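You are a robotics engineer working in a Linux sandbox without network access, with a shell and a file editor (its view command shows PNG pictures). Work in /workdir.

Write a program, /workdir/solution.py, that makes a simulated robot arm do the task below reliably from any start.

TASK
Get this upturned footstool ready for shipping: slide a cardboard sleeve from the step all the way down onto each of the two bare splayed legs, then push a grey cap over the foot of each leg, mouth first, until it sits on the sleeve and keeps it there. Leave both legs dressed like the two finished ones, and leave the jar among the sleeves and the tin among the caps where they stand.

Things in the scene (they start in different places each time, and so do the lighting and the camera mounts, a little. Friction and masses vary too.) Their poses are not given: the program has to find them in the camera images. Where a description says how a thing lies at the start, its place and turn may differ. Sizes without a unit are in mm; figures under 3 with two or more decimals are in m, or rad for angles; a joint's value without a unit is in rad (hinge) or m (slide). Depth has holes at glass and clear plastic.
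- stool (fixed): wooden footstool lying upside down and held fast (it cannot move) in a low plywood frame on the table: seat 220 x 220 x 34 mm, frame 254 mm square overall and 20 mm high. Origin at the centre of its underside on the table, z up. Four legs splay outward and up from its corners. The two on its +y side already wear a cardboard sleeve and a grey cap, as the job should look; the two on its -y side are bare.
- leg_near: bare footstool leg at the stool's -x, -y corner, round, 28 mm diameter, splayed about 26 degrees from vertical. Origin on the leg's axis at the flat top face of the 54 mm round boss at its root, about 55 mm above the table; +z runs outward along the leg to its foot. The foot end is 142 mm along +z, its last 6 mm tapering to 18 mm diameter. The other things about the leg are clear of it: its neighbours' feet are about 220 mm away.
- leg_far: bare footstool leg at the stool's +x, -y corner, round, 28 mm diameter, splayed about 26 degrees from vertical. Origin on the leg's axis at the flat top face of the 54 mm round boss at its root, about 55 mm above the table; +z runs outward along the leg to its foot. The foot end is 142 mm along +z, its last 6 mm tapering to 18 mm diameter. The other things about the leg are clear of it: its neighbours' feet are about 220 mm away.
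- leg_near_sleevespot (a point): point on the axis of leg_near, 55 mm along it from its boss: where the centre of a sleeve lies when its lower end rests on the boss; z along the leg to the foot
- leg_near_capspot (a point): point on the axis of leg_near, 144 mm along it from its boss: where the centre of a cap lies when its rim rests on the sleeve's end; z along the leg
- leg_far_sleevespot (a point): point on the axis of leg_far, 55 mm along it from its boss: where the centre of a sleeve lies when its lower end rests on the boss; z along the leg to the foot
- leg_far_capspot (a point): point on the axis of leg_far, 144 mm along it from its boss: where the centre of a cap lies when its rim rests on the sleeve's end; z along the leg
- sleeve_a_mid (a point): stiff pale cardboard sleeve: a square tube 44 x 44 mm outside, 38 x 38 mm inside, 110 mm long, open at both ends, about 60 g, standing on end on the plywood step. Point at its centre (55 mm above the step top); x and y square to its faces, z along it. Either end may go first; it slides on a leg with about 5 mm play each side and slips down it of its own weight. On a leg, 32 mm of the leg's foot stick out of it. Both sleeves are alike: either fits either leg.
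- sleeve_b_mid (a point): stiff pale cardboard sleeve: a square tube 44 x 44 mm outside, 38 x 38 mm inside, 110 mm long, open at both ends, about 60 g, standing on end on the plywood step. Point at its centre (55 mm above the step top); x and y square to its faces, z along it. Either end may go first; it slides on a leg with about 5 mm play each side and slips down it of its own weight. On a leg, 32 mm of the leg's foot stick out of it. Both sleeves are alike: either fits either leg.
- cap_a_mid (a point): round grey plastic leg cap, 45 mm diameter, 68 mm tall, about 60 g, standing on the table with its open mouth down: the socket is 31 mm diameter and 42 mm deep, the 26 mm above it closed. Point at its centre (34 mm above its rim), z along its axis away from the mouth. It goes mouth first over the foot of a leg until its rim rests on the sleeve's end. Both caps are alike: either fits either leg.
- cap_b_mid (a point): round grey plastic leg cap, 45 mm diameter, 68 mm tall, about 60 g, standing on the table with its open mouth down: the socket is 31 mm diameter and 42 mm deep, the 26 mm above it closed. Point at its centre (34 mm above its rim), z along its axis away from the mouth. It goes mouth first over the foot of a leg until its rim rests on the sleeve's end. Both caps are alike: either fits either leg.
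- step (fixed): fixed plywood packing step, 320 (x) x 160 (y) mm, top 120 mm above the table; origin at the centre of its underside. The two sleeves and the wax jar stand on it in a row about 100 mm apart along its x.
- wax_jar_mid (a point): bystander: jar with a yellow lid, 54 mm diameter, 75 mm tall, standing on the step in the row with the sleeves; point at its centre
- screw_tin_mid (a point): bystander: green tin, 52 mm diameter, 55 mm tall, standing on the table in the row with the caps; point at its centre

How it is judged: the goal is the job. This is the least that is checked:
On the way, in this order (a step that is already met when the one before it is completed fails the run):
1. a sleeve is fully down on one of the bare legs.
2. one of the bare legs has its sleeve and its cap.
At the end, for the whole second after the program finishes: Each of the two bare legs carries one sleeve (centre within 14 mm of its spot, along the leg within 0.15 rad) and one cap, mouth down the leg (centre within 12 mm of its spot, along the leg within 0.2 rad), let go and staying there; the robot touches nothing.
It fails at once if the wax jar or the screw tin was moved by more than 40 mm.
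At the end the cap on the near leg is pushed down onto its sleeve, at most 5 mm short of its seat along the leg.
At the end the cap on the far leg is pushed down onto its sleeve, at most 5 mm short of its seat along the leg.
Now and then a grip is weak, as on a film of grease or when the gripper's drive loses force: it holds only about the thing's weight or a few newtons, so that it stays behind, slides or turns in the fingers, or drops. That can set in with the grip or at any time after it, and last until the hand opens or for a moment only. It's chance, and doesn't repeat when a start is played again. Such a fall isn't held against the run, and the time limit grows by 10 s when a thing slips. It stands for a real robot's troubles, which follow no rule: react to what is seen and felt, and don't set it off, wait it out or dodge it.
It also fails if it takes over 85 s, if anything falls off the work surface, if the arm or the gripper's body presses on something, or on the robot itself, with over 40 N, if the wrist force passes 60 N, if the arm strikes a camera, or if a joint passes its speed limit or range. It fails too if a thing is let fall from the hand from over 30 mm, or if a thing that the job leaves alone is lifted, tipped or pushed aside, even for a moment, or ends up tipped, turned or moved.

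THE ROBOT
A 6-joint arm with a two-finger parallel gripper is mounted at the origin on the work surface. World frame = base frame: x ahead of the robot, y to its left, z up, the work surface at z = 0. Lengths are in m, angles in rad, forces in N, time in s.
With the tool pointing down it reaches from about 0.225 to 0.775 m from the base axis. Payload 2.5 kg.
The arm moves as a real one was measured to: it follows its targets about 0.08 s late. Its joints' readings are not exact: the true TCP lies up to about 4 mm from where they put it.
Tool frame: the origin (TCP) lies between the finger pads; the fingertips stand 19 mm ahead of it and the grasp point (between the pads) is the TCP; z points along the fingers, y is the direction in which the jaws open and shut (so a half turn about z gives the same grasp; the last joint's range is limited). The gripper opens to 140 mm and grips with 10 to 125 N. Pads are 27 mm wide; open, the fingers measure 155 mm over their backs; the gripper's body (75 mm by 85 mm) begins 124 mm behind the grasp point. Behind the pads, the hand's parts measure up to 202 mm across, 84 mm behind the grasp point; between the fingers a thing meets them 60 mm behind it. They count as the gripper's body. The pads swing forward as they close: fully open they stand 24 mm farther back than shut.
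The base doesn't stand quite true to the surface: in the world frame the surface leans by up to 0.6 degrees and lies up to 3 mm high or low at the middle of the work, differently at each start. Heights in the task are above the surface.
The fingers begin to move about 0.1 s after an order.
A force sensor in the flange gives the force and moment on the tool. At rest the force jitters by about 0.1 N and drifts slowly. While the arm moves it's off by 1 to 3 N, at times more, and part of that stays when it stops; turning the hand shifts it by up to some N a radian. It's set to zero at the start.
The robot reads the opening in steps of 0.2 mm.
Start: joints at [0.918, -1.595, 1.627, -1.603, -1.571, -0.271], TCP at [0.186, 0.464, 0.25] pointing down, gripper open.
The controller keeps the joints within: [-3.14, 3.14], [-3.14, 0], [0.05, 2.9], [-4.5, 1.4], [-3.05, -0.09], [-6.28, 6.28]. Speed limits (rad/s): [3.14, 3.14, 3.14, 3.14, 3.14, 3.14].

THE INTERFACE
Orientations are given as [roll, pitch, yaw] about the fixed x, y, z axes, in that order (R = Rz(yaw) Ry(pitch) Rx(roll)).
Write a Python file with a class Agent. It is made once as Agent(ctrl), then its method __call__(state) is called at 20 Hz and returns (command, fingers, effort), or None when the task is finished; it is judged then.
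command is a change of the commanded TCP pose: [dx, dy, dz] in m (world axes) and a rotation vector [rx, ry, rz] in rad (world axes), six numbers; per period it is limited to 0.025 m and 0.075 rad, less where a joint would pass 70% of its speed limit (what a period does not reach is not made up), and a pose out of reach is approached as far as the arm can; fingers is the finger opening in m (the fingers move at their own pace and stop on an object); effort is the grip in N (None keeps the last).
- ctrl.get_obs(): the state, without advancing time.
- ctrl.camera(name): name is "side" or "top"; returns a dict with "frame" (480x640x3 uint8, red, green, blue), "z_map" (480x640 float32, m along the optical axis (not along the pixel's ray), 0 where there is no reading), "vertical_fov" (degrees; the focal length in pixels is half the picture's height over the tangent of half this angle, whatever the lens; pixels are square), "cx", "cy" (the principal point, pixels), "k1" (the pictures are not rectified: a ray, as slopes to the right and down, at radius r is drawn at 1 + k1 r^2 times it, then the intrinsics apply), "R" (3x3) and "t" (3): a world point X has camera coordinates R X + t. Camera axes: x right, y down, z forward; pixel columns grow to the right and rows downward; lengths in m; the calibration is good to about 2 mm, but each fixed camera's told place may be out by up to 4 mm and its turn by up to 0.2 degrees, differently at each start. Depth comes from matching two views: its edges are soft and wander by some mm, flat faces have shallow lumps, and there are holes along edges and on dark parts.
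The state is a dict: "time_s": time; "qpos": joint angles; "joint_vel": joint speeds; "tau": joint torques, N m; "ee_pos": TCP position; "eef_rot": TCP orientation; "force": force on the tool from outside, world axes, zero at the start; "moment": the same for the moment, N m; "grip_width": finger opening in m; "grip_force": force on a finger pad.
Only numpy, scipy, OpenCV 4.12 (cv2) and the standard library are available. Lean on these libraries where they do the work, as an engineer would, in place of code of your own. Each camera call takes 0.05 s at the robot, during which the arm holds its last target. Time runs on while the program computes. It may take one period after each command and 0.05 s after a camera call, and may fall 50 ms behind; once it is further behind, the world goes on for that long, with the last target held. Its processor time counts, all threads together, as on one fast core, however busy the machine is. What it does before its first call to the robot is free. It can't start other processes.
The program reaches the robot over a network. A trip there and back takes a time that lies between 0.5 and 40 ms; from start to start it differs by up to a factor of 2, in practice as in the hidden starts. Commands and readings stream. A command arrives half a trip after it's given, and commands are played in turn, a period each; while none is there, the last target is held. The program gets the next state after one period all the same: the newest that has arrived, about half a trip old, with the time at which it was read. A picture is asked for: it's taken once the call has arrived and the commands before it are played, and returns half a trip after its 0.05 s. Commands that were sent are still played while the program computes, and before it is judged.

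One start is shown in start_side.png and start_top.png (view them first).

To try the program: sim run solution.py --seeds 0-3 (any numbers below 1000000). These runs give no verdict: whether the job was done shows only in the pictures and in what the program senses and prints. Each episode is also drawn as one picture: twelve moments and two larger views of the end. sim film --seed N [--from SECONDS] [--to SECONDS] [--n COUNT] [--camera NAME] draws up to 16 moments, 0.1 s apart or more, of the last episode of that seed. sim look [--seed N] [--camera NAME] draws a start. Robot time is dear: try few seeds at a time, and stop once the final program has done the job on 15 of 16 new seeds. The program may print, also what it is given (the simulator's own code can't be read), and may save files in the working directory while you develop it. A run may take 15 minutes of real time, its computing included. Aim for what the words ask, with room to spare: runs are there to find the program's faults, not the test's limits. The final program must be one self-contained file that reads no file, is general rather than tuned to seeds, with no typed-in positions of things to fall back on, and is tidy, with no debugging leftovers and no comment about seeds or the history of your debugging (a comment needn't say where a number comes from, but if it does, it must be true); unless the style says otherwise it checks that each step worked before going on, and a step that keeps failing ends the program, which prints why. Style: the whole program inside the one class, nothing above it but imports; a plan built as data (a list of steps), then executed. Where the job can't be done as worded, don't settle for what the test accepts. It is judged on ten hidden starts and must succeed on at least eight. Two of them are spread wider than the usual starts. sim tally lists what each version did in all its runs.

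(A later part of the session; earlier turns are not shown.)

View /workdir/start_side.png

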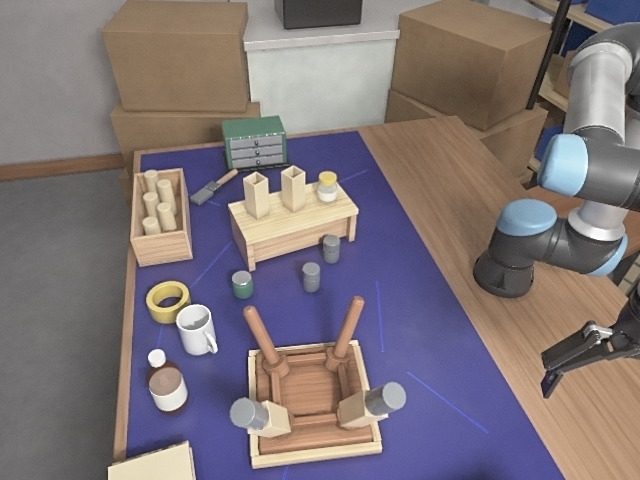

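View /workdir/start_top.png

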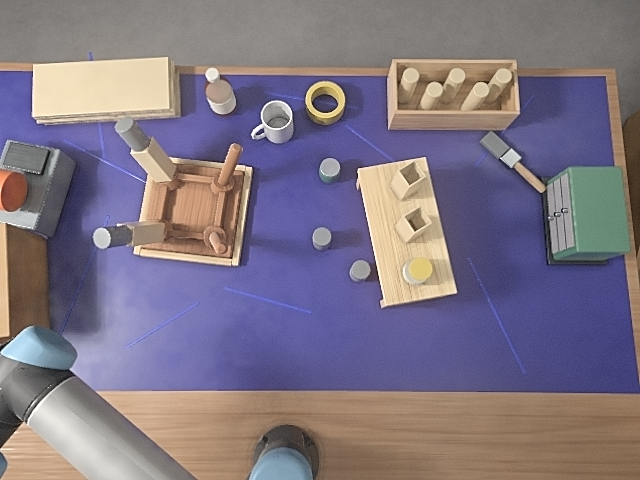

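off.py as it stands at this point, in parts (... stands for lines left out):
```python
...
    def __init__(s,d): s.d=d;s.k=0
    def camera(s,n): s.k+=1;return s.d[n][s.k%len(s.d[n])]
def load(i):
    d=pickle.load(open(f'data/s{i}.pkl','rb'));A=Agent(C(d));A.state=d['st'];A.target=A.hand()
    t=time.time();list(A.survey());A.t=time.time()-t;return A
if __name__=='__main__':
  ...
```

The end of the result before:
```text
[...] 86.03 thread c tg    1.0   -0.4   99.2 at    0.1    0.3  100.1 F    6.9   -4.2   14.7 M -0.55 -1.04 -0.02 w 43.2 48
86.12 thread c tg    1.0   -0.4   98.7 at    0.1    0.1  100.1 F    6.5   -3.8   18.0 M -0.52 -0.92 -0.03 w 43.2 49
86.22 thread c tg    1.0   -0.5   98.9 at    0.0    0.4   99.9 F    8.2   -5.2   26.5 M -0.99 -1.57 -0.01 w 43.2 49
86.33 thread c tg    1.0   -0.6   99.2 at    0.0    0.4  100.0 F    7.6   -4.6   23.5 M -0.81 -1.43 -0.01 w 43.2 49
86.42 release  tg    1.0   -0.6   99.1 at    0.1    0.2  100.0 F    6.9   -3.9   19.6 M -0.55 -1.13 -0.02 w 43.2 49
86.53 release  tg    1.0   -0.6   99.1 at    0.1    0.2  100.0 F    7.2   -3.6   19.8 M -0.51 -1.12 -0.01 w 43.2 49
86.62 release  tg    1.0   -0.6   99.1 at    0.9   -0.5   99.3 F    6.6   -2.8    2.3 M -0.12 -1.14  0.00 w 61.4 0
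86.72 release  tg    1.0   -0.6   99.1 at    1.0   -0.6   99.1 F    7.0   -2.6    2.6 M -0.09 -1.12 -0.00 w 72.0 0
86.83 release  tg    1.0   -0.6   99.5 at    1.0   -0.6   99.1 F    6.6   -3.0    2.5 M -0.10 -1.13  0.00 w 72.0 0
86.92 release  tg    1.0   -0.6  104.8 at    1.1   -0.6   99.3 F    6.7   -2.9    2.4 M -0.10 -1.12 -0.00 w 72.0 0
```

```bash
cd /workdir; python3 - <<'E'
s=open('solution.py').read()
tail=s[s.index("    @staticmethod\n    def joints(hand)"):]
head='''from collections import Counter
from itertools import permutations, product
from types import SimpleNamespace as Record

import cv2
import numpy as np
from scipy import ndimage
from scipy.spatial import cKDTree
from scipy.spatial.transform import Rotation


class Agent:
    """Dresses the two bare legs of an upturned footstool with a sleeve and a cap each.

    Poses are 4x4 matrices in the frame of the table top. A part's frame has its origin in the
    middle of its mouth and z along its axis. Each part is sighted in the hand just above the
    leg, by the cameras that located the leg, so that camera, arm and grasp errors cancel.
    Steps are generators of robot commands and raise RuntimeError when their check fails.
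    """

    PERIOD = 0.05
    ATTEMPTS = 4                        # for each part and leg
    UP = np.array([0.0, 0.0, 1.0])
    FIXED = 1e-5                        # prior sigma that freezes a degree of freedom in a fit

    SPLAY = np.radians(26.2)
    BOSS_XY, BOSS_Z = 0.0688, 0.055     # a leg's root in the stool's frame
    FOOT = 0.142                        # from the boss along the leg
    STEP_TOP = 0.120
    CLEAR_HEIGHT = 0.245                # above everything in the working space
    HOVER = 0.042                       # from the foot to the mouth when a part is sighted

    OPENING = 0.072
    FIRM, LIGHT = 40.0, 12.0            # a light grip lets the part slide before forces get high
    CREEP, GLIDE = 0.008, 0.05          # speeds where contact is expected, and where it is not

    def __init__(self, ctrl):
        self.ctrl = ctrl
        self.parts = {
            "sleeve": Record(name="sleeve", model=self.tube(0.022, 0, 0.110, 0.001), square=True, length=0.110,
                             width=0.044, seat=0.0, slack=0.008, grip_at=0.092, stands_on=self.STEP_TOP),
            "cap": Record(name="cap", model=self.rod(0.0225, 0, 0.068, 0.002, lid=True), square=False, length=0.068,
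                          width=0.045, seat=0.110, slack=0.005, grip_at=0.046, stands_on=0.0),
        }
        self.legs = {name: Record(name=name, corner=corner, frame=None, wears=set())
                     for name, corner in (("near", -1), ("far", 1))}
        self.stool_model = self.build_stool()

        self.plan = [("survey", None, None)]
        self.plan += [(action, part, leg) for part in self.parts for leg in self.legs
                      for action in ("pick", "present", "thread", "seat", "release")]
        self.plan += [("inspect", None, None)]

        self.table = np.eye(4)          # the table top in the world
        self.mounts = {}                # each camera's pose
        self.home = None                # a hand pose that leaves both cameras a free view
        self.scenery = None             # points of the things that stay where they are
        self.loose = []                 # the parts waiting to be picked
        self.hold = None                # the held part in the hand's frame
        self.spin = 0.0                 # its planned turn about the leg
        self.fingers, self.effort = self.OPENING, self.FIRM
        self.state = self.target = None
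        self.script = self.execute()

    def __call__(self, state):
        self.state = state
        return next(self.script, None)

    def execute(self):
        """Run the plan. After a failed step, take stock and go back to the first job that is not done."""
        self.target = self.hand()
        failures, index, upset = Counter(), 0, False
        while index < len(self.plan):
            action, part_name, leg_name = self.plan[index]
            part, leg = self.parts.get(part_name), self.legs.get(leg_name)
            try:
                if upset:
                    yield from self.recover(part, leg)
                    index, upset = 1, False
                    continue
                if leg is None or part_name not in leg.wears:
                    yield from getattr(self, action)(part, leg)
                index += 1
            except RuntimeError as error:
                job = f"{action} ({part_name}, {leg_name} leg)" if leg else action
                print(f"{self.state['time_s']:.1f} s, {job}: {error}")
                failures[part_name, leg_name] += 1
                if failures[part_name, leg_name] >= self.ATTEMPTS:
                    print(f"Giving up: {job} keeps failing.")
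                    return
                upset = self.scenery is not None
        print("Both legs are dressed.")

    # ---------------------------------------------------------------- steps of the plan

    def survey(self, *_):
        """Locate the table top, the stool and the four parts."""
        yield from self.wait(self.PERIOD)
        shots = {name: [self.ctrl.camera(name) for _ in range(3)] for name in ("top", "side")}
        self.level_cameras(shots)
        self.target = self.hand()
        self.home = self.raised(self.target, 0.33)
        stool = self.find_stool([self.make_view(name, frames) for name, frames in shots.items()])
        for leg in self.legs.values():
            leg.frame = stool @ self.leg_frame(leg.corner, -1)
        views = [self.make_view(name, frames) for name, frames in shots.items()]
        self.loose = [item for part in self.parts.values() for item in self.find_standing(views, part)]
        self.scenery = self.without(self.cloud(views), self.loose)

    def pick(self, part, leg):
        """Grasp a part in a way that also suits the leg; lay it out afresh first if there is no such way."""
        for _ in range(2):
            items = sorted((item for item in self.loose if item.part is part),
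                           key=lambda item: np.hypot(*item.pose[:2, 3]))
            if not items:
                raise RuntimeError(f"no loose {part.name} is in sight")
            for item in items:
                grasp = item.mouth_known and self.choose_grasp(item, self.leg_places(part, leg))
                if grasp:
                    self.spin = grasp.place.spin
                    yield from self.take(item, grasp)
                    return
            grasp = self.choose_grasp(items[0], self.table_places(part, [np.pi / 2]))
            if not grasp:
                break
            yield from self.take(items[0], grasp)
            yield from self.put_down(part, grasp.place)
            yield from self.take_stock()
        raise RuntimeError("no grasp is within reach and clear of the things around")

    def present(self, part, leg):
        """Carry the part to just above the foot, and line it up by sight until it stays lined up."""
        hover = self.on_leg(leg, self.FOOT + self.HOVER)
        yield from self.carry(part, self.lift_off(part) + [(self.pose(0.02 * self.UP) @ hover, 0.35), (hover, 0.12)])
        for _ in range(3):
            slip = yield from self.sight(part)
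            if slip < 0.012:
                return
            hover = self.on_leg(leg, self.FOOT + self.HOVER)
            if not np.isfinite(self.strain(hover)):
                break
            yield from self.carry(part, [(hover, 0.1)])
        raise RuntimeError("it has moved in the fingers and cannot be lined up")

    def thread(self, part, leg):
        """Ease the mouth over the foot; where the rim catches, try around the spot."""
        entered = self.FOOT - 0.014
        ring = [0.006 * np.array([np.cos(a), np.sin(a)]) for a in np.radians([90, 270, 0, 180])]
        for offset in [(0, 0), (0, 0)] + ring:
            yield from self.carry(part, [(self.on_leg(leg, self.FOOT + 0.007, offset), 0.08)])
            caught = yield from self.feel_down(part, leg.frame, entered, self.CREEP)
            if not caught:
                yield from self.sight(part)
                if self.height(leg.frame) < entered + 0.008:
                    return
            yield from self.carry(part, [(self.pose(0.035 * leg.frame[:3, 2]) @ self.target, 0.08)])
            yield from self.sight(part)
        raise RuntimeError("the mouth does not go over the foot")

    def seat(self, part, leg):
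        """Slide the part down the leg until it is felt to rest on its seat."""
        self.effort = self.LIGHT
        yield from self.feel_down(part, leg.frame, part.seat + 0.008, self.GLIDE)
        yield from self.feel_down(part, leg.frame, part.seat - 0.007, self.CREEP)

    def release(self, part, leg):
        """Let go, draw back along the leg, and see that the part sits on its seat; push again if it is short."""
        for _ in range(3):
            yield from self.set_fingers(self.OPENING)
            yield from self.move([(self.on_leg(leg, part.seat + 0.085), 0.15)])
            yield from self.wait(0.15)
            short = self.shortfall(self.look(), part, leg)
            if short is None:
                raise RuntimeError("it is not on the leg")
            if short < part.slack:
                leg.wears.add(part.name)
                self.hold = None
                return
            yield from self.move([(self.on_leg(leg, part.seat + short), 0.08)])
            yield from self.grip(part)
            yield from self.seat(part, leg)
        raise RuntimeError("it stays short of its seat")

    def inspect(self, *_):
        """Lift the hand clear and look the finished job over."""
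        yield from self.move([(self.raised(self.target, 0.31), 0.2)])
        yield from self.wait(0.15)
        views = self.look()
        for leg, part in product(self.legs.values(), self.parts.values()):
            if self.shortfall(views, part, leg) is None:
                raise RuntimeError(f"the {leg.name} leg's {part.name} is not seen on it")

    # ---------------------------------------------------------------- handling

    def take(self, item, grasp):
        self.fingers = self.OPENING
        above = self.raised(grasp.hand, self.CLEAR_HEIGHT + 0.045)
        yield from self.move([(self.raised(self.target, above[2, 3]), 0.3), (above, 0.45),
                              (self.pose(0.05 * self.UP) @ grasp.hand, 0.3), (grasp.hand, 0.1)])
        self.loose = [other for other in self.loose if other is not item]
        yield from self.grip(item.part)
        self.hold = grasp.hold

    def grip(self, part):
        """Close on the part; if the pads feel slack or askew, open and close once more."""
        self.effort = self.FIRM
        for _ in range(2):
            yield from self.set_fingers(0.0)
            if abs(self.state["grip_width"] - part.width) < 0.004 and self.state["grip_force"] > 0.6 * self.FIRM:
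                return
            yield from self.set_fingers(self.OPENING)
        raise RuntimeError("the fingers get no firm hold of it")

    def holding(self, part):
        return self.fingers == 0 and self.state["grip_width"] > part.width - 0.008

    def lift_off(self, part):
        """Waypoints that raise the held part above everything else."""
        return [(self.pose(0.03 * self.UP) @ self.target, 0.1),
                (self.raised(self.pose(0.03 * self.UP) @ self.target, self.CLEAR_HEIGHT + part.grip_at), 0.28)]

    def carry(self, part, waypoints):
        """Move, and come to a stop if the part leaves the fingers."""
        previous = self.target
        for command in self.move(waypoints):
            yield command
            if not self.holding(part):
                shift, turn = self.target[:3, 3] - previous[:3, 3], self.turn(previous, self.target)
                for share in (0.75, 0.5, 0.25):
                    slowed = self.pose(rotvec=share * turn) @ self.target
                    slowed[:3, 3] = self.target[:3, 3] + share * shift
                    yield self.command(slowed)
                raise RuntimeError("it slipped out of the fingers")
            previous = self.previous

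    def sight(self, part):
        """Measure how the part lies in the hand. Returns how far it is from where it was taken to be."""
        yield from self.wait(0.2)
        views, hand = self.look(), self.hand()
        expected = hand @ self.hold
        seen = self.refine(views, part.model, expected, [0.006, 0.006, 0.006, 0.005, 0.03, 0.005], rounds=8)
        slides = [self.pose((x, 0, z)) for x in (-0.012, -0.006, 0, 0.006, 0.012) for z in np.arange(-0.024, 0.045, 0.008)]
        swings = [self.pose(rotvec=(0, pitch, 0)) for pitch in np.radians(np.arange(-63, 64, 7))]
        guesses = hand @ (np.array(slides)[:, None] @ np.array(swings)).reshape(-1, 4, 4) @ self.hold
        slipped = guesses[np.argmax(self.agreement(views, part.model, guesses, 0.008))]
        slipped = self.refine(views, part.model, slipped, [0.008, 0.006, 0.008, 0.005, 0.15, 0.005], rounds=8)
        scores = self.agreement(views, part.model, np.array([seen, slipped]))
        self.scores = scores
        if scores.max() < 0.25 or not self.holding(part):
            raise RuntimeError("it is not seen in the fingers")
        if scores[1] > scores[0] + 0.06:
            seen = slipped
        self.hold = np.linalg.inv(hand) @ seen
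        ends = np.array([(0, 0, 0), (0, 0, part.length)])
        return np.linalg.norm(self.apply(seen, ends) - self.apply(expected, ends), axis=1).max()

    def feel_down(self, part, frame, goal, speed):
        """Lower the mouth along the frame's z to `goal`, giving way sideways. True if something stops it."""
        axes = frame[:3, :3]
        readings = []
        for _ in range(4):
            yield self.command(self.target)
            readings.append(self.state["force"])
        zero, stalled = np.mean(readings[2:], 0), 0
        while stalled < 8 and self.height(frame) > goal + 1e-4 and self.holding(part):
            force = (self.state["force"] - zero) @ axes
            load = max(force[2], 0.7 * np.linalg.norm(force[:2]))
            advance = min(speed * self.PERIOD, self.height(frame) - goal) * np.clip((6.0 - load) / 4.5, 0, 1)
            aside = np.sign(force[:2]) * np.clip((abs(force[:2]) - 1.0) * 3e-5, 0, 4e-4)
            stalled = stalled + 1 if force[2] > 4.5 else 0
            yield self.command(self.pose(axes @ np.r_[aside, -advance]) @ self.target)
        if stalled:
            yield self.command(self.pose(max(self.height(frame, self.hand()) - self.height(frame), 0) * axes[:, 2]) @ self.target)
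        return stalled >= 8

    def put_down(self, part, place):
        over = place.over @ np.linalg.inv(self.hold)
        high = self.raised(over, self.CLEAR_HEIGHT + part.grip_at)
        yield from self.carry(part, self.lift_off(part) + [(high, 0.35), (over, 0.25)])
        self.effort = self.LIGHT
        floor = self.pose((0, 0, place.rest[2, 3]))
        yield from self.feel_down(part, floor, 0.008, self.GLIDE)
        yield from self.feel_down(part, floor, -0.005, self.CREEP)
        yield from self.set_fingers(self.OPENING)
        self.hold = None

    def recover(self, part, leg):
        """Empty the hand without letting anything fall, then find out where everything is."""
        if self.hold is not None:
            over_leg = np.hypot(*(np.linalg.inv(leg.frame) @ self.target @ self.hold)[:2, 3]) < 0.03
            if over_leg and self.height(leg.frame) < self.FOOT + 0.02:
                self.fingers = 0.0 if self.holding(part) else self.OPENING
                yield from self.wait(0.3)
                rise = self.FOOT + self.HOVER - self.height(leg.frame)
                yield from self.move([(self.pose(rise * leg.frame[:3, 2]) @ self.target, 0.08)])
            if self.holding(part):
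                places = self.table_places(part, [0, np.pi / 2])
                grips = [place.rest @ np.linalg.inv(self.hold) for place in places]
                costs = [self.awkwardness(hand) + 0.3 * self.angle(self.target, hand) for hand in grips]
                yield from self.put_down(part, places[np.argmin(costs)])
        self.hold = None
        yield from self.take_stock()

    def take_stock(self):
        """Clear the cameras' view, then see what the legs wear and where the loose parts have come to rest."""
        self.fingers = self.OPENING
        homes = [self.home @ self.pose(rotvec=turn * self.UP) for turn in np.arange(4) * np.pi / 2]
        home = min(homes, key=lambda hand: self.angle(self.target, hand) + self.winding([hand]))
        yield from self.move([(self.raised(self.target, self.CLEAR_HEIGHT + 0.045), 0.3), (home, 0.45)])
        before = None
        for _ in range(8):
            yield from self.wait(0.15)
            views = self.look()
            for leg, part in product(self.legs.values(), self.parts.values()):
                short = self.shortfall(views, part, leg)
                if short is not None and short < part.slack:
                    leg.wears.add(part.name)
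                elif short is None:
                    leg.wears.discard(part.name)
            self.loose = self.find_loose(views)
            now = np.array([self.centre(item) for item in self.loose]).reshape(-1, 3)
            if before is not None and len(before) == len(now):
                if not len(now) or cKDTree(before).query(now)[0].max() < 0.003:
                    return
            before = now

    # ---------------------------------------------------------------- grasp planning

    def height(self, frame, hand=None):
        """How far along the frame's z the held part's mouth is, for the commanded hand pose unless one is given."""
        return (np.linalg.inv(frame) @ (self.target if hand is None else hand) @ self.hold)[2, 3]

    def on_leg(self, leg, height, offset=(0, 0)):
        """Hand pose that lines the held part up with the leg, its mouth `height` from the boss."""
        return leg.frame @ self.pose((*offset, height), self.spin * self.UP) @ np.linalg.inv(self.hold)

    def leg_places(self, part, leg):
        """Turns a part can have on the leg. Those in which its weight cannot swing it in the jaws cost least."""
        return [Record(spin=spin, cost=0.5 * abs(np.cos(spin)), on_table=False,
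                       over=self.pose(0.02 * self.UP) @ leg.frame @ self.pose((0, 0, self.FOOT + self.HOVER), spin * self.UP),
                       rest=leg.frame @ self.pose((0, 0, part.seat), spin * self.UP))
                for spin in np.arange(8) * np.pi / 4]

    def table_places(self, part, leans):
        """Poses on a free patch of table: upright (lean 0), or lying with an end toward the side camera."""
        spots = np.mgrid[0.25:0.6:0.02, -0.35:0.35:0.02].reshape(2, -1).T
        spots = spots[np.hypot(*spots.T) > 0.36]
        room = cKDTree(self.obstacles()[:, :2]).query(spots)[0]
        spot = spots[np.argmax(np.minimum(room, 0.16) - 0.1 * np.linalg.norm(spots - self.target[:2, 3], axis=1))]
        bearing = np.arctan2(*(self.mounts["side"][:2, 3] - spot)[::-1])
        places = []
        for lean, end, spin in product(leans, (0, np.pi), np.arange(4) * np.pi / 2):
            centre = self.pose((*spot, (part.width if lean else part.length) / 2), (bearing + end) * self.UP)
            rest = centre @ self.pose(rotvec=(0, lean, 0)) @ self.pose((0, 0, -part.length / 2), spin * self.UP)
            places.append(Record(cost=0.0, on_table=True, over=self.pose(0.04 * self.UP) @ rest, rest=rest))
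        return places

    def choose_grasp(self, item, places):
        """The cheapest pairing of a grasp and a place that is within reach and clear of obstacles, or None."""
        part = item.part
        frames = [item.pose @ self.pose(rotvec=turn * self.UP)
                  for turn in np.linspace(0, 2 * np.pi, 4 if part.square else 24, endpoint=False)]
        if part.square:
            frames += [frame @ self.pose((0, 0, part.length), (np.pi, 0, 0)) for frame in frames]
        options = []
        for pitch in np.radians([0, 15, -15, 28, -28, 40, -40, 52, -52, 65, -65, 90, -90, 135, -135]):
            along = part.length / 2 + (part.grip_at - part.length / 2) * np.cos(pitch)
            beside = 0.010 * np.sign(pitch) * (abs(pitch) > np.pi / 4)
            grip = self.pose((beside, 0, along), (0, pitch, 0)) @ self.pose(rotvec=(np.pi, 0, 0))
            starts = [Record(hand=frame @ grip, gap=None) for frame in frames]
            for start in starts:
                start.cost = self.awkwardness(start.hand) + 0.3 * self.angle(self.target, start.hand)
                if np.isfinite(start.cost):
                    start.cost += self.strain(self.raised(start.hand, self.CLEAR_HEIGHT + part.grip_at))
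            ends = [Record(hand=place.rest @ grip, place=place, gap=None) for place in places]
            for end in ends:
                end.cost = end.place.cost + self.strain(end.place.over @ grip)
                end.cost += self.awkwardness(end.hand) if end.place.on_table else max(self.lean(end.hand) - 0.6, 0) * 2
            for start, end in product(*([x for x in stage if np.isfinite(x.cost)] for stage in (starts, ends))):
                swing = self.angle(start.hand, end.hand)
                if swing < 2.7:
                    options.append((start.cost + end.cost + 0.3 * swing, start, end, grip))

        obstacles = self.obstacles(item)
        axis = places[0].rest
        local = self.apply(np.linalg.inv(axis), obstacles)
        beside_place = obstacles[np.hypot(*local[:, :2].T) > 0.04]
        best = None
        for cost, start, end, grip in sorted(options, key=lambda option: option[0]):
            if best and cost >= best.cost:
                break
            for stage, points in ((start, obstacles), (end, beside_place)):
                if stage.gap is None:
                    stage.gap = self.clearance(stage.hand, points)
            gap = min(start.gap, end.gap)
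            cost += 150 * max(0.018 - gap, 0) + self.winding([start.hand, end.hand])
            if gap > 0.004 and cost < (best.cost if best else np.inf):
                best = Record(cost=cost, hand=start.hand, hold=np.linalg.inv(grip), place=end.place)
        return best

    def obstacles(self, but=None):
        """Points of the scenery, of what the legs wear and of the loose parts other than `but`."""
        others = [item for item in self.loose if item is not but] + self.worn()
        return np.vstack([self.scenery] + [self.apply(item.pose, item.part.model.points) for item in others])

    def worn(self):
        return [Record(part=self.parts[name], pose=leg.frame @ self.pose((0, 0, self.parts[name].seat)))
                for leg in self.legs.values() for name in leg.wears]

    def clearance(self, hand, points):
        """Least gap between the points and the open hand as it comes straight down to a pose."""
        half = self.OPENING / 2
        boxes = np.array([[0, half + 0.005, -0.006, 0.0135, 0.005, 0.023],      # centre and half size: pad,
                          [0, half + 0.011, -0.043, 0.0135, 0.011, 0.014],      # finger,
                          [0, 0, -0.092, 0.020, half + 0.042, 0.033],           # linkage,
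                          [0, 0, -0.175, 0.040, 0.045, 0.051],                  # body,
                          [0, 0, -0.300, 0.060, 0.060, 0.075]], np.float32)     # wrist
        local = (points - hand[:3, 3]) @ hand[:3, :3]
        local = np.vstack([local - rise * hand[2, :3] for rise in (0, 0.04, 0.08, 0.12)]).astype(np.float32)
        local[:, :2] = abs(local[:, :2])
        local = local[(local < (0.08, 0.1, 0.04)).all(1)]
        outside = np.maximum(abs(local[:, None] - boxes[:, :3]) - boxes[:, 3:], 0)
        return np.sqrt((outside ** 2).sum(2).min(initial=1.0))

    @staticmethod
    def lean(hand):
        return np.arccos(np.clip(-hand[2, 2], -1, 1))

    def awkwardness(self, hand):
        """Cost of a pose for picking up or putting down: best pointing down with level jaws."""
        if self.lean(hand) > 0.88 or abs(hand[2, 1]) > 0.45:
            return np.inf
        return self.lean(hand) + 4 * abs(hand[2, 1]) + self.strain(hand)

    def strain(self, hand):
        """Cost of holding a pose: grows as the elbow straightens, infinite out of reach."""
        q = self.joints(hand)
        if not (0.35 < q[2] < 2.6 and -2.7 < q[4] < -0.45 and -3.2 < q[3] < 0.2):
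            return np.inf
        return 3 * max(0.9 - q[2], 0) ** 2

    def winding(self, hands):
        """Cost of how near the last joint comes to its limit when the hand goes through these poses."""
        turns = np.unwrap([self.state["qpos"][5]] + [self.joints(hand)[5] for hand in hands])
        worst = abs(turns[1:]).max()
        return max(worst - 4.0, 0) if worst < 5.8 else np.inf

'''
s=head+tail
s=s.replace('''        self.target = target
        return np.r_[self.table[:3, :3] @ shift, self.table[:3, :3] @ turn], self.fingers, self.GRIP
''','''        self.target = target
        return np.r_[self.table[:3, :3] @ shift, self.table[:3, :3] @ turn], self.fingers, self.effort
''')
a=s.index("    def carry(");b=s.index("    def sight(")
s=s[:a]+'''    def carry(self, part, waypoints):
        """Move, and come to a stop if the part leaves the fingers."""
        for target in self.path(waypoints):
            shift, turn = target[:3, 3] - self.target[:3, 3], self.turn(self.target, target)
            yield self.command(target)
            if not self.holding(part):
                for share in (0.75, 0.5, 0.25):
                    yield self.command(self.nudged(self.target, share * shift, share * turn))
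                raise RuntimeError("it slipped out of the fingers")

'''+s[b:]
a=s.index("    def set_fingers(");b=s.index("    # ---------------------------------------------------------------- finding things")
s=s[:a]+'''    def set_fingers(self, opening):
        """Open or close gently, and wait until the fingers have stopped."""
        for self.fingers in np.linspace(self.state["grip_width"], max(opening, 0.04), 6)[1:]:
            yield self.command(self.target)
        self.fingers = opening
        widths = []
        while len(widths) < 6 or (np.ptp(widths[-3:]) > 0.0005 and len(widths) < 30):
            yield self.command(self.target)
            widths.append(self.state["grip_width"])

    def move(self, waypoints):
        for target in self.path(waypoints):
            yield self.command(target)

    def path(self, waypoints):
        """A pose for each period along (pose, speed) waypoints, with rounded corners and bounded joint speeds."""
        start = self.target
        knots, times, q = [np.zeros(6)], [0.0], self.joints(start)
        for pose, speed in waypoints:
            for knot in np.linspace(knots[-1], np.r_[pose[:3, 3] - start[:3, 3], self.turn(start, pose)], 7)[1:]:
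                change, before, q = knot - knots[-1], q, self.joints(self.nudged(start, knot[:3], knot[3:]))
                swing = abs((q - before + np.pi) % (2 * np.pi) - np.pi).max()
                times.append(times[-1] + max(np.linalg.norm(change[:3]) / speed, np.linalg.norm(change[3:]) / 1.3,
                                             swing / 1.5, 1e-6))
                knots.append(knot)
        window = np.hanning(10)[1:-1]
        ticks = np.arange(1 - len(window), times[-1] / self.PERIOD + len(window)) * self.PERIOD
        smooth = [np.convolve(np.interp(ticks, times, column), window / window.sum(), "valid")
                  for column in np.transpose(knots)]
        return [self.nudged(start, knot[:3], knot[3:]) for knot in np.transpose(smooth)[1:]]

'''+s[b:]
a=s.index("    def find_standing(");b=s.index("    def blobs(")
s=s[:a]+'''    def find_standing(self, views, part):
        """The two parts of a kind as they stand at the start."""
        top = part.stands_on + part.length
        yaws = np.radians(np.arange(0, 90, 10)) if part.square else [0.0]
        spread = [0.01, 0.01, 0.001, self.FIXED, self.FIXED, 0.3 if part.square else self.FIXED]
        found = []
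        for x, y in self.blobs(views, top - 0.022, top + 0.012, 0.085):
            guesses = np.array([self.pose((x + dx, y + dy, part.stands_on), yaw * self.UP)
                                for dx, dy, yaw in product((-0.006, 0, 0.006), (-0.006, 0, 0.006), yaws)])
            T = self.refine(views, part.model, guesses[np.argmax(self.agreement(views, part.model, guesses))], spread)
            score = self.agreement(views, part.model, T[None])[0]
            if score > 0.3 and self.right_colour(views, part, T):
                found.append(Record(part=part, pose=T, score=score, mouth_known=True))
        if len(found) < 2:
            raise RuntimeError(f"only {len(found)} of the two {part.name}s found")
        return sorted(found, key=lambda item: -item.score)[:2]

    def find_loose(self, views):
        """The parts that are not on a leg, however they lie: they are what differs from the scenery."""
        points = self.without(self.cloud(views), self.worn())
        points = points[cKDTree(self.scenery).query(points, distance_upper_bound=0.011)[0] > 0.011]
        upright = [self.pose(rotvec=yaw * self.UP) for yaw in np.radians(np.arange(0, 90, 15))]
        turns = np.array(upright + [self.pose(rotvec=yaw * self.UP) @ self.pose(rotvec=(0, lean, 0)) @ spin
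                                    for yaw in np.radians(np.arange(0, 360, 15)) for lean in np.radians([90, 70, 50, 25])
                                    for spin in upright[::3]])
        found = []
        for patch in self.patches(points, 0.008, 18):
            for _ in range(2):
                if len(patch) < 18:
                    break
                item = max((self.fit_loose(views, part, patch, turns) for part in self.parts.values()),
                           key=lambda item: item.score)
                if item.score < 0.35:
                    break
                found.append(item)
                patch = self.without(patch, [item])
        return found

    def fit_loose(self, views, part, patch, turns):
        """The best pose of a part within a patch of points, trying each of the given orientations."""
        middle = (patch.min(0) + patch.max(0)) / 2
        centres = [middle, np.r_[middle[:2], patch[:, 2].max() - part.width / 2]]
        if np.ptp(patch[:, :2], axis=0).max() > part.length:
            centres += list(patch[::len(patch) // 5] - (0, 0, 0.012))
        centred = self.pose((0, 0, -part.length / 2))
        guesses = np.vstack([self.pose(centre) @ turns @ centred for centre in centres])
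        spread = [0.03, 0.03, 0.03, 0.4, 0.4, 0.4 if part.square else self.FIXED]
        fits = [self.refine(views, part.model, guess, spread, rounds=9)
                for guess in guesses[np.argsort(-self.agreement(views, part.model, guesses, 0.009))[:3]]]
        scores = self.agreement(views, part.model, np.array(fits))
        T = fits[np.argmax(scores)]
        item = Record(part=part, pose=T, score=scores.max() * self.right_colour(views, part, T), mouth_known=True)
        if not part.square:
            flipped = T @ self.pose((0, 0, part.length), (np.pi, 0, 0))
            evidence = self.hollowness(views, T) - self.hollowness(views, flipped)
            item.pose, item.mouth_known = T if evidence > 0 else flipped, abs(evidence) > 0.4
            item.evidence = evidence
            # A round part has no turn of its own: make its y level so that the jaws can be.
            item.pose = item.pose @ self.pose(rotvec=np.arctan2(item.pose[2, 1], item.pose[2, 0]) * self.UP)
        return item

    def hollowness(self, views, T):
        """Evidence that the end at a cap pose's origin is open (positive) or closed (negative)."""
        disc = self.apply(T, np.array([(x, y, 0) for x, y in product((-0.005, 0, 0.005), repeat=2)]))
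        evidence = 0.0
        for view in views:
            ray = T[:3, 3] - view.eye
            facing = ray @ T[:3, 2] / np.linalg.norm(ray)
            pixels, expected = self.project(view, disc)
            measured = self.depth_at(view, pixels)
            recess = np.median(np.where(measured > 0, measured - expected, 0.02))
            if facing > 0.35 and recess > -0.012:
                evidence += facing * np.clip((recess - 0.007) / 0.004, -1, 1)
        return evidence

    def right_colour(self, views, part, T):
        """Whether the surface seen at a pose is cardboard (for a sleeve) or grey (for a cap)."""
        colours = []
        for view in views:
            pixels = self.project(view, self.surface_terms(view, part.model, T, 0.012)[0])[0]
            colours.append(view.colour[self.pixel_index(pixels)].astype(float))
        colours = np.vstack(colours)
        if len(colours) < 10:
            return False
        red, green, blue = (colours / np.maximum(colours.mean(1, keepdims=True), 1)).T
        self.tint = np.median(red - blue), np.median(green - red), np.mean(green - red > 0.2)
        if part.square:
            return np.median(red - blue) > 0.06
        return abs(np.median(red - blue) + 0.07) < 0.15 and np.mean(green - red > 0.2) < 0.15

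    def shortfall(self, views, part, leg):
        """How far short of its seat a part of this kind sits on the leg, or None if none is on it."""
        spins = np.radians(np.arange(0, 90, 15)) if part.square else [0.0]
        sag = 0.003 if part.square else 0.001
        guesses = np.array([leg.frame @ self.pose((sag, 0, height), spin * self.UP)
                            for height, spin in product(np.arange(part.seat, self.FOOT, 0.005), spins)])
        T = guesses[np.argmax(self.agreement(views, part.model, guesses))]
        T = self.refine(views, part.model, T, [0.002, 0.002, 0.01, 0.03, 0.03, 0.2 if part.square else self.FIXED])
        self.fit = self.agreement(views, part.model, T[None])[0], (np.linalg.inv(leg.frame) @ T)[2, 3] - part.seat
        if self.agreement(views, part.model, T[None])[0] < 0.35 or not self.right_colour(views, part, T):
            return None
        return (np.linalg.inv(leg.frame) @ T)[2, 3] - part.seat

'''+s[b:]
a=s.index("    def blobs(");b=s.index("    def cloud(")
s=s[:a]+'''    def blobs(self, views, low, high, largest):
        """Centres of the compact patches where the scene crosses a band of heights."""
        points = np.vstack([self.points(view) for view in views])
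        patches = self.patches(points[(points[:, 2] > low) & (points[:, 2] < high), :2], 0.004, 30)
        return [(p.min(0) + p.max(0)) / 2 for p in patches if np.ptp(p, axis=0).max() < largest]

    @staticmethod
    def patches(points, cell, least):
        """Groups of at least `least` points that hang together in plan view."""
        if not len(points):
            return []
        cells = tuple(((points[:, :2] - points[:, :2].min(0)) / cell).astype(int).T)
        grid = np.zeros(np.max(cells, axis=1) + 1, bool)
        grid[cells] = True
        labels = ndimage.label(ndimage.binary_dilation(grid, np.ones((2, 2))), np.ones((3, 3)))[0][cells]
        return [points[labels == k] for k in np.flatnonzero(np.bincount(labels) >= least)]

'''+s[b:]
a=s.index("    def distance_to(");b=s.index("    # ---------------------------------------------------------------- model fitting")
s=s[:a]+'''    def without(self, points, items):
        """The points that do not belong to any of the items."""
        for item in items:
            local = self.apply(np.linalg.inv(item.pose), points) - (0, 0, item.part.length / 2)
            radius = item.part.width / 2 * (np.sqrt(2) if item.part.square else 1)
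            points = points[(np.hypot(*local[:, :2].T) > radius + 0.01) | (abs(local[:, 2]) > item.part.length / 2 + 0.008)]
        return points

    def centre(self, item):
        return self.apply(item.pose, item.part.length / 2 * self.UP)

'''+s[b:]
s=s.replace('''    def look(self, names):
        shots = {}
        for name in names:
            shots.setdefault(name, []).append(self.ctrl.camera(name))
        return [self.make_view(name, frames) for name, frames in shots.items()]
''','''    def look(self):
        return [self.make_view(name, [self.ctrl.camera(name) for _ in range(count)])
                for name, count in (("top", 1), ("side", 2))]
''')
s=s.replace('''    @staticmethod
    def depth_at(view, pixels):
        pixels = np.rint(pixels).astype(int)
        return view.depth[pixels[..., 1].clip(0, 479), pixels[..., 0].clip(0, 639)]
''','''    def depth_at(self, view, pixels):
        return view.depth[self.pixel_index(pixels)]

    @staticmethod
    def pixel_index(pixels):
        pixels = np.rint(pixels).astype(int)
        return pixels[..., 1].clip(0, 479), pixels[..., 0].clip(0, 639)
''')
s=s.replace('''    def raised(self''','''    def nudged(self, T, shift, turn):
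        moved = self.pose(rotvec=turn) @ T
        moved[:3, 3] = T[:3, 3] + shift
        return moved

    def raised(self''')
open('solution.py','w').write(s)
E
cat > off.py <<'E'
from u import *
import time,sys
from solution import *
class C:
    def __init__(s,d): s.d=d;s.k=0
    def camera(s,n): s.k+=1;return s.d[n][s.k%len(s.d[n])]
def load(i):
    d=pickle.load(open(f'data/s{i}.pkl','rb'));A=Agent(C(d));A.state=d['st'];A.target=A.hand()
    t=time.time();list(A.survey());A.t=time.time()-t;return A
if __name__=='__main__':
  for i in range(8):
    A=load(i);vs=A.look();print(i,'%.2f'%A.t,'bare:',[(A.shortfall(vs,p,l),round(A.fit[0],2)) for p in A.parts.values() for l in A.legs.values()])
    for p in A.parts.values():
        for it,l in zip(sorted([x for x in A.loose if x.part is p],key=lambda x:np.hypot(*x.pose[:2,3])),A.legs.values()):
            t=time.time();g=A.choose_grasp(it,A.leg_places(p,l));t=time.time()-t;A.right_colour(vs,p,it.pose)
            print('   ',p.name,np.round(it.pose[:3,3],3),'%.2f'%it.score,np.round(A.tint,2),'toolz',np.round(g.hand[:3,2],2),'gap %.0f'%(1e3*A.clearance(g.hand,A.obstacles(it))),'cost %.1f spin %.0f t %.2f'%(g.cost,np.degrees(g.place.spin),t))
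    t=time.time();L=A.find_loose(vs);print('    loose %.2f'%(time.time()-t),[(x.part.name,round(x.score,2),np.round(1e3*min(np.linalg.norm(A.centre(x)-A.centre(y)) for y in A.loose),1).item(),np.degrees(np.arccos(x.pose[2,2])).round().item(),round(getattr(x,'evidence',0),1)) for x in L])
E
OMP_NUM_THREADS=1 python3 off.py | sed 's/np.float64//g'
```

```bash
cd /workdir; cat > off2.py <<'E'
from off import *
# replay the in-hand sightings of the first run with a wrong prior for the hold
d=pickle.load(open('data/r_5d24bc.pkl','rb'));A=load(0);A.mounts=d['mounts'];A.table=d['table']
sh=d['shots'][4:];rng=np.random.default_rng(0);tiles=[]
for k in range(0,len(sh),3):
    t,_,_,st=sh[k];A.ctrl=C({'side':[sh[k][2],sh[k+1][2]],'top':[sh[k+2][2]]});A.state=st;A.fingers=0
    L=[l for l in d['log'] if l[1]['time_s']<t-.01][-1];p=A.parts[L[0].split()[1]];h0=L[4]
    A.hold=h0;t0=time.time();list(A.sight(p));ref=A.hold;D=np.linalg.inv(h0)@ref
    print(L[0],'%.2f'%(time.time()-t0),A.scores,D[:3,3]*1e3,np.degrees(D[0,2]))
    o=[]
    for v in A.look():
        T=A.hand()@ref;c0=A.project(v,T[:3,3]+[0,0,.05])[0].astype(int)-60;im=cv2.resize(v.colour[c0[1]:c0[1]+120,c0[0]:c0[0]+120,::-1],None,fx=4,fy=4,interpolation=cv2.INTER_CUBIC)
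        for q in A.project(v,A.outline_terms(v,A.apply(T,p.model.hulls[0]),.002)[0])[0]: cv2.circle(im,tuple(((q-c0+.5)*4).astype(int).tolist()),1,(0,255,0),-1)
        o.append(im)
    tiles.append(np.vstack(o))
    for dz,dx,a in [(.008,0,0),(.015,0,0),(.03,0,0),(-.012,0,0),(0,0,6),(0,0,-12),(.01,.005,25),(.02,0,-40)]:
        A.hold=np.linalg.inv(A.pose((dx,0,dz),(0,np.radians(a),0)))@h0
        try: list(A.sight(p))
        except RuntimeError as e: print(e)
        D=np.linalg.inv(ref)@A.hold;print('     ',(dz,dx,a),A.scores.round(2),(D[:3,3]*1e3).round(1),np.degrees(D[0,2]).round(1))
cv2.imwrite('h.png',np.hstack(tiles))
E
OMP_NUM_THREADS=1 python3 off2.py
```

View /workdir/h.png

```text
0 0.30 bare: [(None, (-0.28)), (None, (-0.09)), (None, (-0.69)), (None, (-0.52))]
    sleeve [ 0.436 -0.329  0.121] 0.88 [ 0.22 -0.07  0.  ] toolz [ 0. -0. -1.] gap 29 cost 0.4 spin 270 t 0.02
    sleeve [ 0.538 -0.349  0.121] 0.89 [ 0.2  -0.06  0.  ] toolz [ 0.1   0.24 -0.97] gap 26 cost 0.9 spin 90 t 0.02
    cap [ 0.47  -0.147 -0.   ] 0.91 [-0.03  0.01  0.  ] toolz [ 0. -0. -1.] gap 45 cost 0.3 spin 270 t 0.04
    cap [ 0.666 -0.122 -0.001] 0.77 [-0.03  0.01  0.  ] toolz [ 0.13  0.22 -0.97] gap 39 cost 0.6 spin 90 t 0.03
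    loose 0.33 [('sleeve', (0.87), 1.8, 1.0, 0), ('cap', (0.92), 1.0, 3.0, (1.7)), ('sleeve', (0.86), 1.1, 1.0, 0), ('cap', (0.8), 0.7, 1.0, (1.7))]
1 0.30 bare: [(None, (-0.18)), (None, (-0.15)), (None, (-0.74)), (None, (-0.71))]
    sleeve [ 0.545 -0.311  0.12 ] 0.89 [ 0.25 -0.09  0.  ] toolz [-0. -0. -1.] gap 28 cost 0.4 spin 270 t 0.02
    sleeve [ 0.644 -0.285  0.12 ] 0.95 [ 0.22 -0.09  0.  ] toolz [ 0.47  0.05 -0.88] gap 44 cost 1.3 spin 45 t 0.02
    cap [ 0.487 -0.049 -0.   ] 0.88 [-0.07  0.02  0.  ] toolz [ 0. -0. -1.] gap 44 cost 0.4 spin 270 t 0.04
    cap [ 0.663 -0.057 -0.   ] 0.88 [-0.06  0.02  0.  ] toolz [ 0.23  0.41 -0.88] gap 35 cost 0.9 spin 90 t 0.04
    loose 0.35 [('cap', (0.9), 0.5, 1.0, (1.7)), ('sleeve', (0.89), 5.1, 2.0, 0), ('sleeve', (0.92), 0.7, 1.0, 0), ('cap', (0.88), 2.4, 4.0, (1.6))]
2 0.28 bare: [(None, (-0.01)), (None, (-0.09)), (None, (-0.81)), (None, (-0.72))]
    sleeve [ 0.567 -0.282  0.121] 0.81 [ 0.22 -0.06  0.  ] toolz [-0. -0. -1.] gap 24 cost 0.4 spin 270 t 0.02
    sleeve [ 0.661 -0.284  0.121] 0.83 [ 0.22 -0.06  0.  ] toolz [ 0.47  0.04 -0.88] gap 35 cost 1.2 spin 90 t 0.01
    cap [ 0.446 -0.086 -0.   ] 0.93 [ 0.   -0.01  0.  ] toolz [-0. -0. -1.] gap 30 cost 0.3 spin 270 t 0.04
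    cap [ 0.532 -0.146  0.001] 0.94 [ 0.01 -0.01  0.  ] toolz [ 0.    0.26 -0.97] gap 19 cost 0.8 spin 90 t 0.04
    loose 0.37 [('cap', (0.89), 2.6, 6.0, (1.6)), ('cap', (0.92), 0.5, 2.0, (1.7)), ('sleeve', (0.84), 1.5, 2.0, 0), ('sleeve', (0.83), 2.0, 2.0, 0)]
3 0.29 bare: [(None, (-0.07)), (None, (-0.09)), (None, (-0.66)), (None, (-0.73))]
    sleeve [ 0.44  -0.376  0.121] 0.89 [ 0.19 -0.05  0.  ] toolz [ 0. -0. -1.] gap 24 cost 0.4 spin 270 t 0.02
    sleeve [ 0.536 -0.369  0.121] 0.94 [ 0.18 -0.05  0.  ] toolz [ 0.25  0.08 -0.97] gap 50 cost 0.9 spin 90 t 0.01
    cap [ 0.463 -0.057  0.   ] 0.90 [-0.06  0.01  0.  ] toolz [-0. -0. -1.] gap 33 cost 0.4 spin 270 t 0.04
    cap [ 0.564 -0.033 -0.001] 0.93 [-0.06  0.01  0.  ] toolz [ 0.13  0.22 -0.97] gap 27 cost 0.5 spin 90 t 0.04
    loose 0.35 [('sleeve', (0.91), 1.2, 1.0, 0), ('cap', (0.93), 0.9, 2.0, (1.7)), ('sleeve', (0.91), 1.1, 2.0, 0), ('cap', (0.91), 0.6, 1.0, (1.7))]
4 0.26 bare: [(None, (-0.09)), (None, (-0.22)), (None, (-0.68)), (None, (-0.63))]
    sleeve [ 0.455 -0.299  0.12 ] 0.84 [ 0.18 -0.05  0.  ] toolz [ 0. -0. -1.] gap 26 cost 0.3 spin 270 t 0.02
    sleeve [ 0.555 -0.288  0.12 ] 0.92 [ 0.19 -0.06  0.  ] toolz [ 0.04  0.47 -0.88] gap 20 cost 1.2 spin 90 t 0.01
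    cap [ 0.435 -0.105 -0.001] 0.90 [-0.04 -0.01  0.  ] toolz [ 0.  0. -1.] gap 28 cost 0.3 spin 270 t 0.04
    cap [ 0.539 -0.103 -0.   ] 0.90 [-0.04 -0.01  0.  ] toolz [ 0.13  0.22 -0.97] gap 27 cost 0.9 spin 90 t 0.03
    loose 0.31 [('sleeve', (0.88), 2.3, 3.0, 0), ('cap', (0.88), 1.7, 5.0, (1.7)), ('cap', (0.91), 0.3, 3.0, (1.7)), ('sleeve', (0.94), 1.8, 0.0, 0)]
5 0.26 bare: [(None, (0.01)), (None, (-0.33)), (None, (-0.84)), (None, (-0.7))]
    sleeve [ 0.543 -0.32   0.12 ] 0.96 [ 0.2  -0.06  0.  ] toolz [-0. -0. -1.] gap 30 cost 0.4 spin 270 t 0.02
    sleeve [ 0.643 -0.304  0.12 ] 0.91 [ 0.22 -0.08  0.  ] toolz [ 0.45  0.14 -0.88] gap 40 cost 1.1 spin 90 t 0.01
    cap [ 0.483 -0.147  0.   ] 0.92 [-0.03  0.01  0.  ] toolz [ 0. -0. -1.] gap 28 cost 0.4 spin 270 t 0.04
    cap [ 0.626 -0.072 -0.001] 0.92 [-0.04  0.02  0.  ] toolz [ 0.13  0.22 -0.97] gap 24 cost 0.7 spin 90 t 0.03
    loose 0.30 [('cap', (0.91), 2.7, 7.0, (1.7)), ('sleeve', (0.92), 1.1, 2.0, 0), ('cap', (0.92), 0.6, 2.0, (1.7)), ('sleeve', (0.91), 0.5, 1.0, 0)]
6 0.26 bare: [(None, (-0.01)), (None, (-0.0)), (None, (-0.78)), (None, (-0.54))]
    sleeve [ 0.512 -0.367  0.122] 0.71 [ 0.24 -0.1   0.  ] toolz [ 0. -0. -1.] gap 26 cost 0.4 spin 270 t 0.02
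    sleeve [ 0.61  -0.339  0.121] 0.82 [ 0.22 -0.1   0.  ] toolz [ 0.45  0.13 -0.88] gap 44 cost 1.1 spin 90 t 0.01
    cap [ 0.398 -0.142  0.   ] 0.86 [-0.06  0.02  0.  ] toolz [-0. -0. -1.] gap 1000 cost 0.4 spin 270 t 0.04
    cap [ 0.544 -0.089 -0.   ] 0.92 [-0.06  0.01  0.  ] toolz [ 0.13  0.22 -0.97] gap 44 cost 0.7 spin 90 t 0.03
    loose 0.30 [('cap', (0.89), 1.4, 2.0, (1.7)), ('sleeve', (0.62), 0.9, 2.0, 0), ('cap', (0.92), 0.7, 2.0, (1.7)), ('sleeve', (0.76), 2.3, 1.0, 0)]
7 0.27 bare: [(None, (0.08)), (None, (-0.18)), (None, (-0.85)), (None, (-0.74))]
    sleeve [ 0.425 -0.33   0.121] 0.90 [ 0.19 -0.05  0.  ] toolz [-0. -0. -1.] gap 34 cost 0.3 spin 270 t 0.02
    sleeve [ 0.615 -0.341  0.12 ] 0.90 [ 0.17 -0.05  0.  ] toolz [ 0.47 -0.   -0.88] gap 58 cost 1.2 spin 90 t 0.01
    cap [ 0.583 -0.133 -0.001] 0.93 [-0.06  0.04  0.  ] toolz [ 0. -0. -1.] gap 28 cost 0.4 spin 270 t 0.04
    cap [ 0.686 -0.13  -0.001] 0.86 [-0.06  0.05  0.  ] toolz [ 0.13  0.22 -0.97] gap 27 cost 0.6 spin 90 t 0.04
    loose 0.32 [('sleeve', (0.89), 1.7, 0.0, 0), ('cap', (0.92), 0.8, 2.0, (1.7)), ('sleeve', (0.88), 0.2, 1.0, 0), ('cap', (0.9), 0.6, 1.0, (1.7))]
```

```text
present sleeve near 0.05 [0.8682 0.8677] [-4.8356 -4.64    0.2765] 0.44632969448034504
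      (0.008, 0, 0) [0.87 0.87] [ 0.  -0.   0.1] -0.0
      (0.015, 0, 0) [0.87 0.87] [ 0.  -0.1  0.2] -0.0
      (0.03, 0, 0) [0.51 0.87] [-0.   0.1 -0.1] 0.0
      (-0.012, 0, 0) [0.87 0.87] [-0.  0. -0.] -0.0
      (0, 0, 6) [0.85 0.87] [-0.3 -0.1  0.1] 0.5
      (0, 0, -12) [0.01 0.87] [-0. -0.  0.] 0.0
      (0.01, 0.005, 25) [0.27 0.87] [-0.1  0.  -0. ] 0.1
      (0.02, 0, -40) [-0.5   0.87] [-0.  0.  0.] 0.0
present sleeve far 0.05 [0.7172 0.7191] [-0.5978  0.655   0.0381] 0.06151354771785534
      (0.008, 0, 0) [0.72 0.72] [ 0. -0.  0.] -0.0
      (0.015, 0, 0) [0.71 0.72] [ 0.  -0.   0.1] -0.0
      (0.03, 0, 0) [0.27 0.72] [-0.  0. -0.] 0.0
      (-0.012, 0, 0) [0.71 0.72] [-0.  0. -0.] 0.0
      (0, 0, 6) [0.71 0.72] [-0.3 -0.   0.1] 0.4
      (0, 0, -12) [0.69 0.72] [ 0.7 -0.1 -0.1] -0.8
      (0.01, 0.005, 25) [-0.03  0.71] [ 0.  0. -0.] -0.0
      (0.02, 0, -40) [-0.49  0.72] [-0.  0.  0.] 0.0
present cap near 0.04 [0.6839 0.6781] [ 2.3281 -3.6418 -4.4677] 0.10758256381904109
      (0.008, 0, 0) [0.49 0.68] [-0.   0.1 -0.1] 0.0
      (0.015, 0, 0) [0.49 0.68] [-0.   0.1 -0.1] 0.0
      (0.03, 0, 0) [0.39 0.68] [-0.1  0.1 -0.1] 0.1
      (-0.012, 0, 0) [0.68 0.68] [-0.   0.2 -0.1] -0.0
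      (0, 0, 6) [0.63 0.68] [-1.8  1.  -0.5] 2.2
      (0, 0, -12) [0.45 0.68] [-0.1  0.1 -0.1] 0.1
      (0.01, 0.005, 25) [-0.02  0.68] [-0.1  0.1 -0.1] 0.1
      (0.02, 0, -40) [-0.12  0.68] [-0.  0.  0.] 0.0
```

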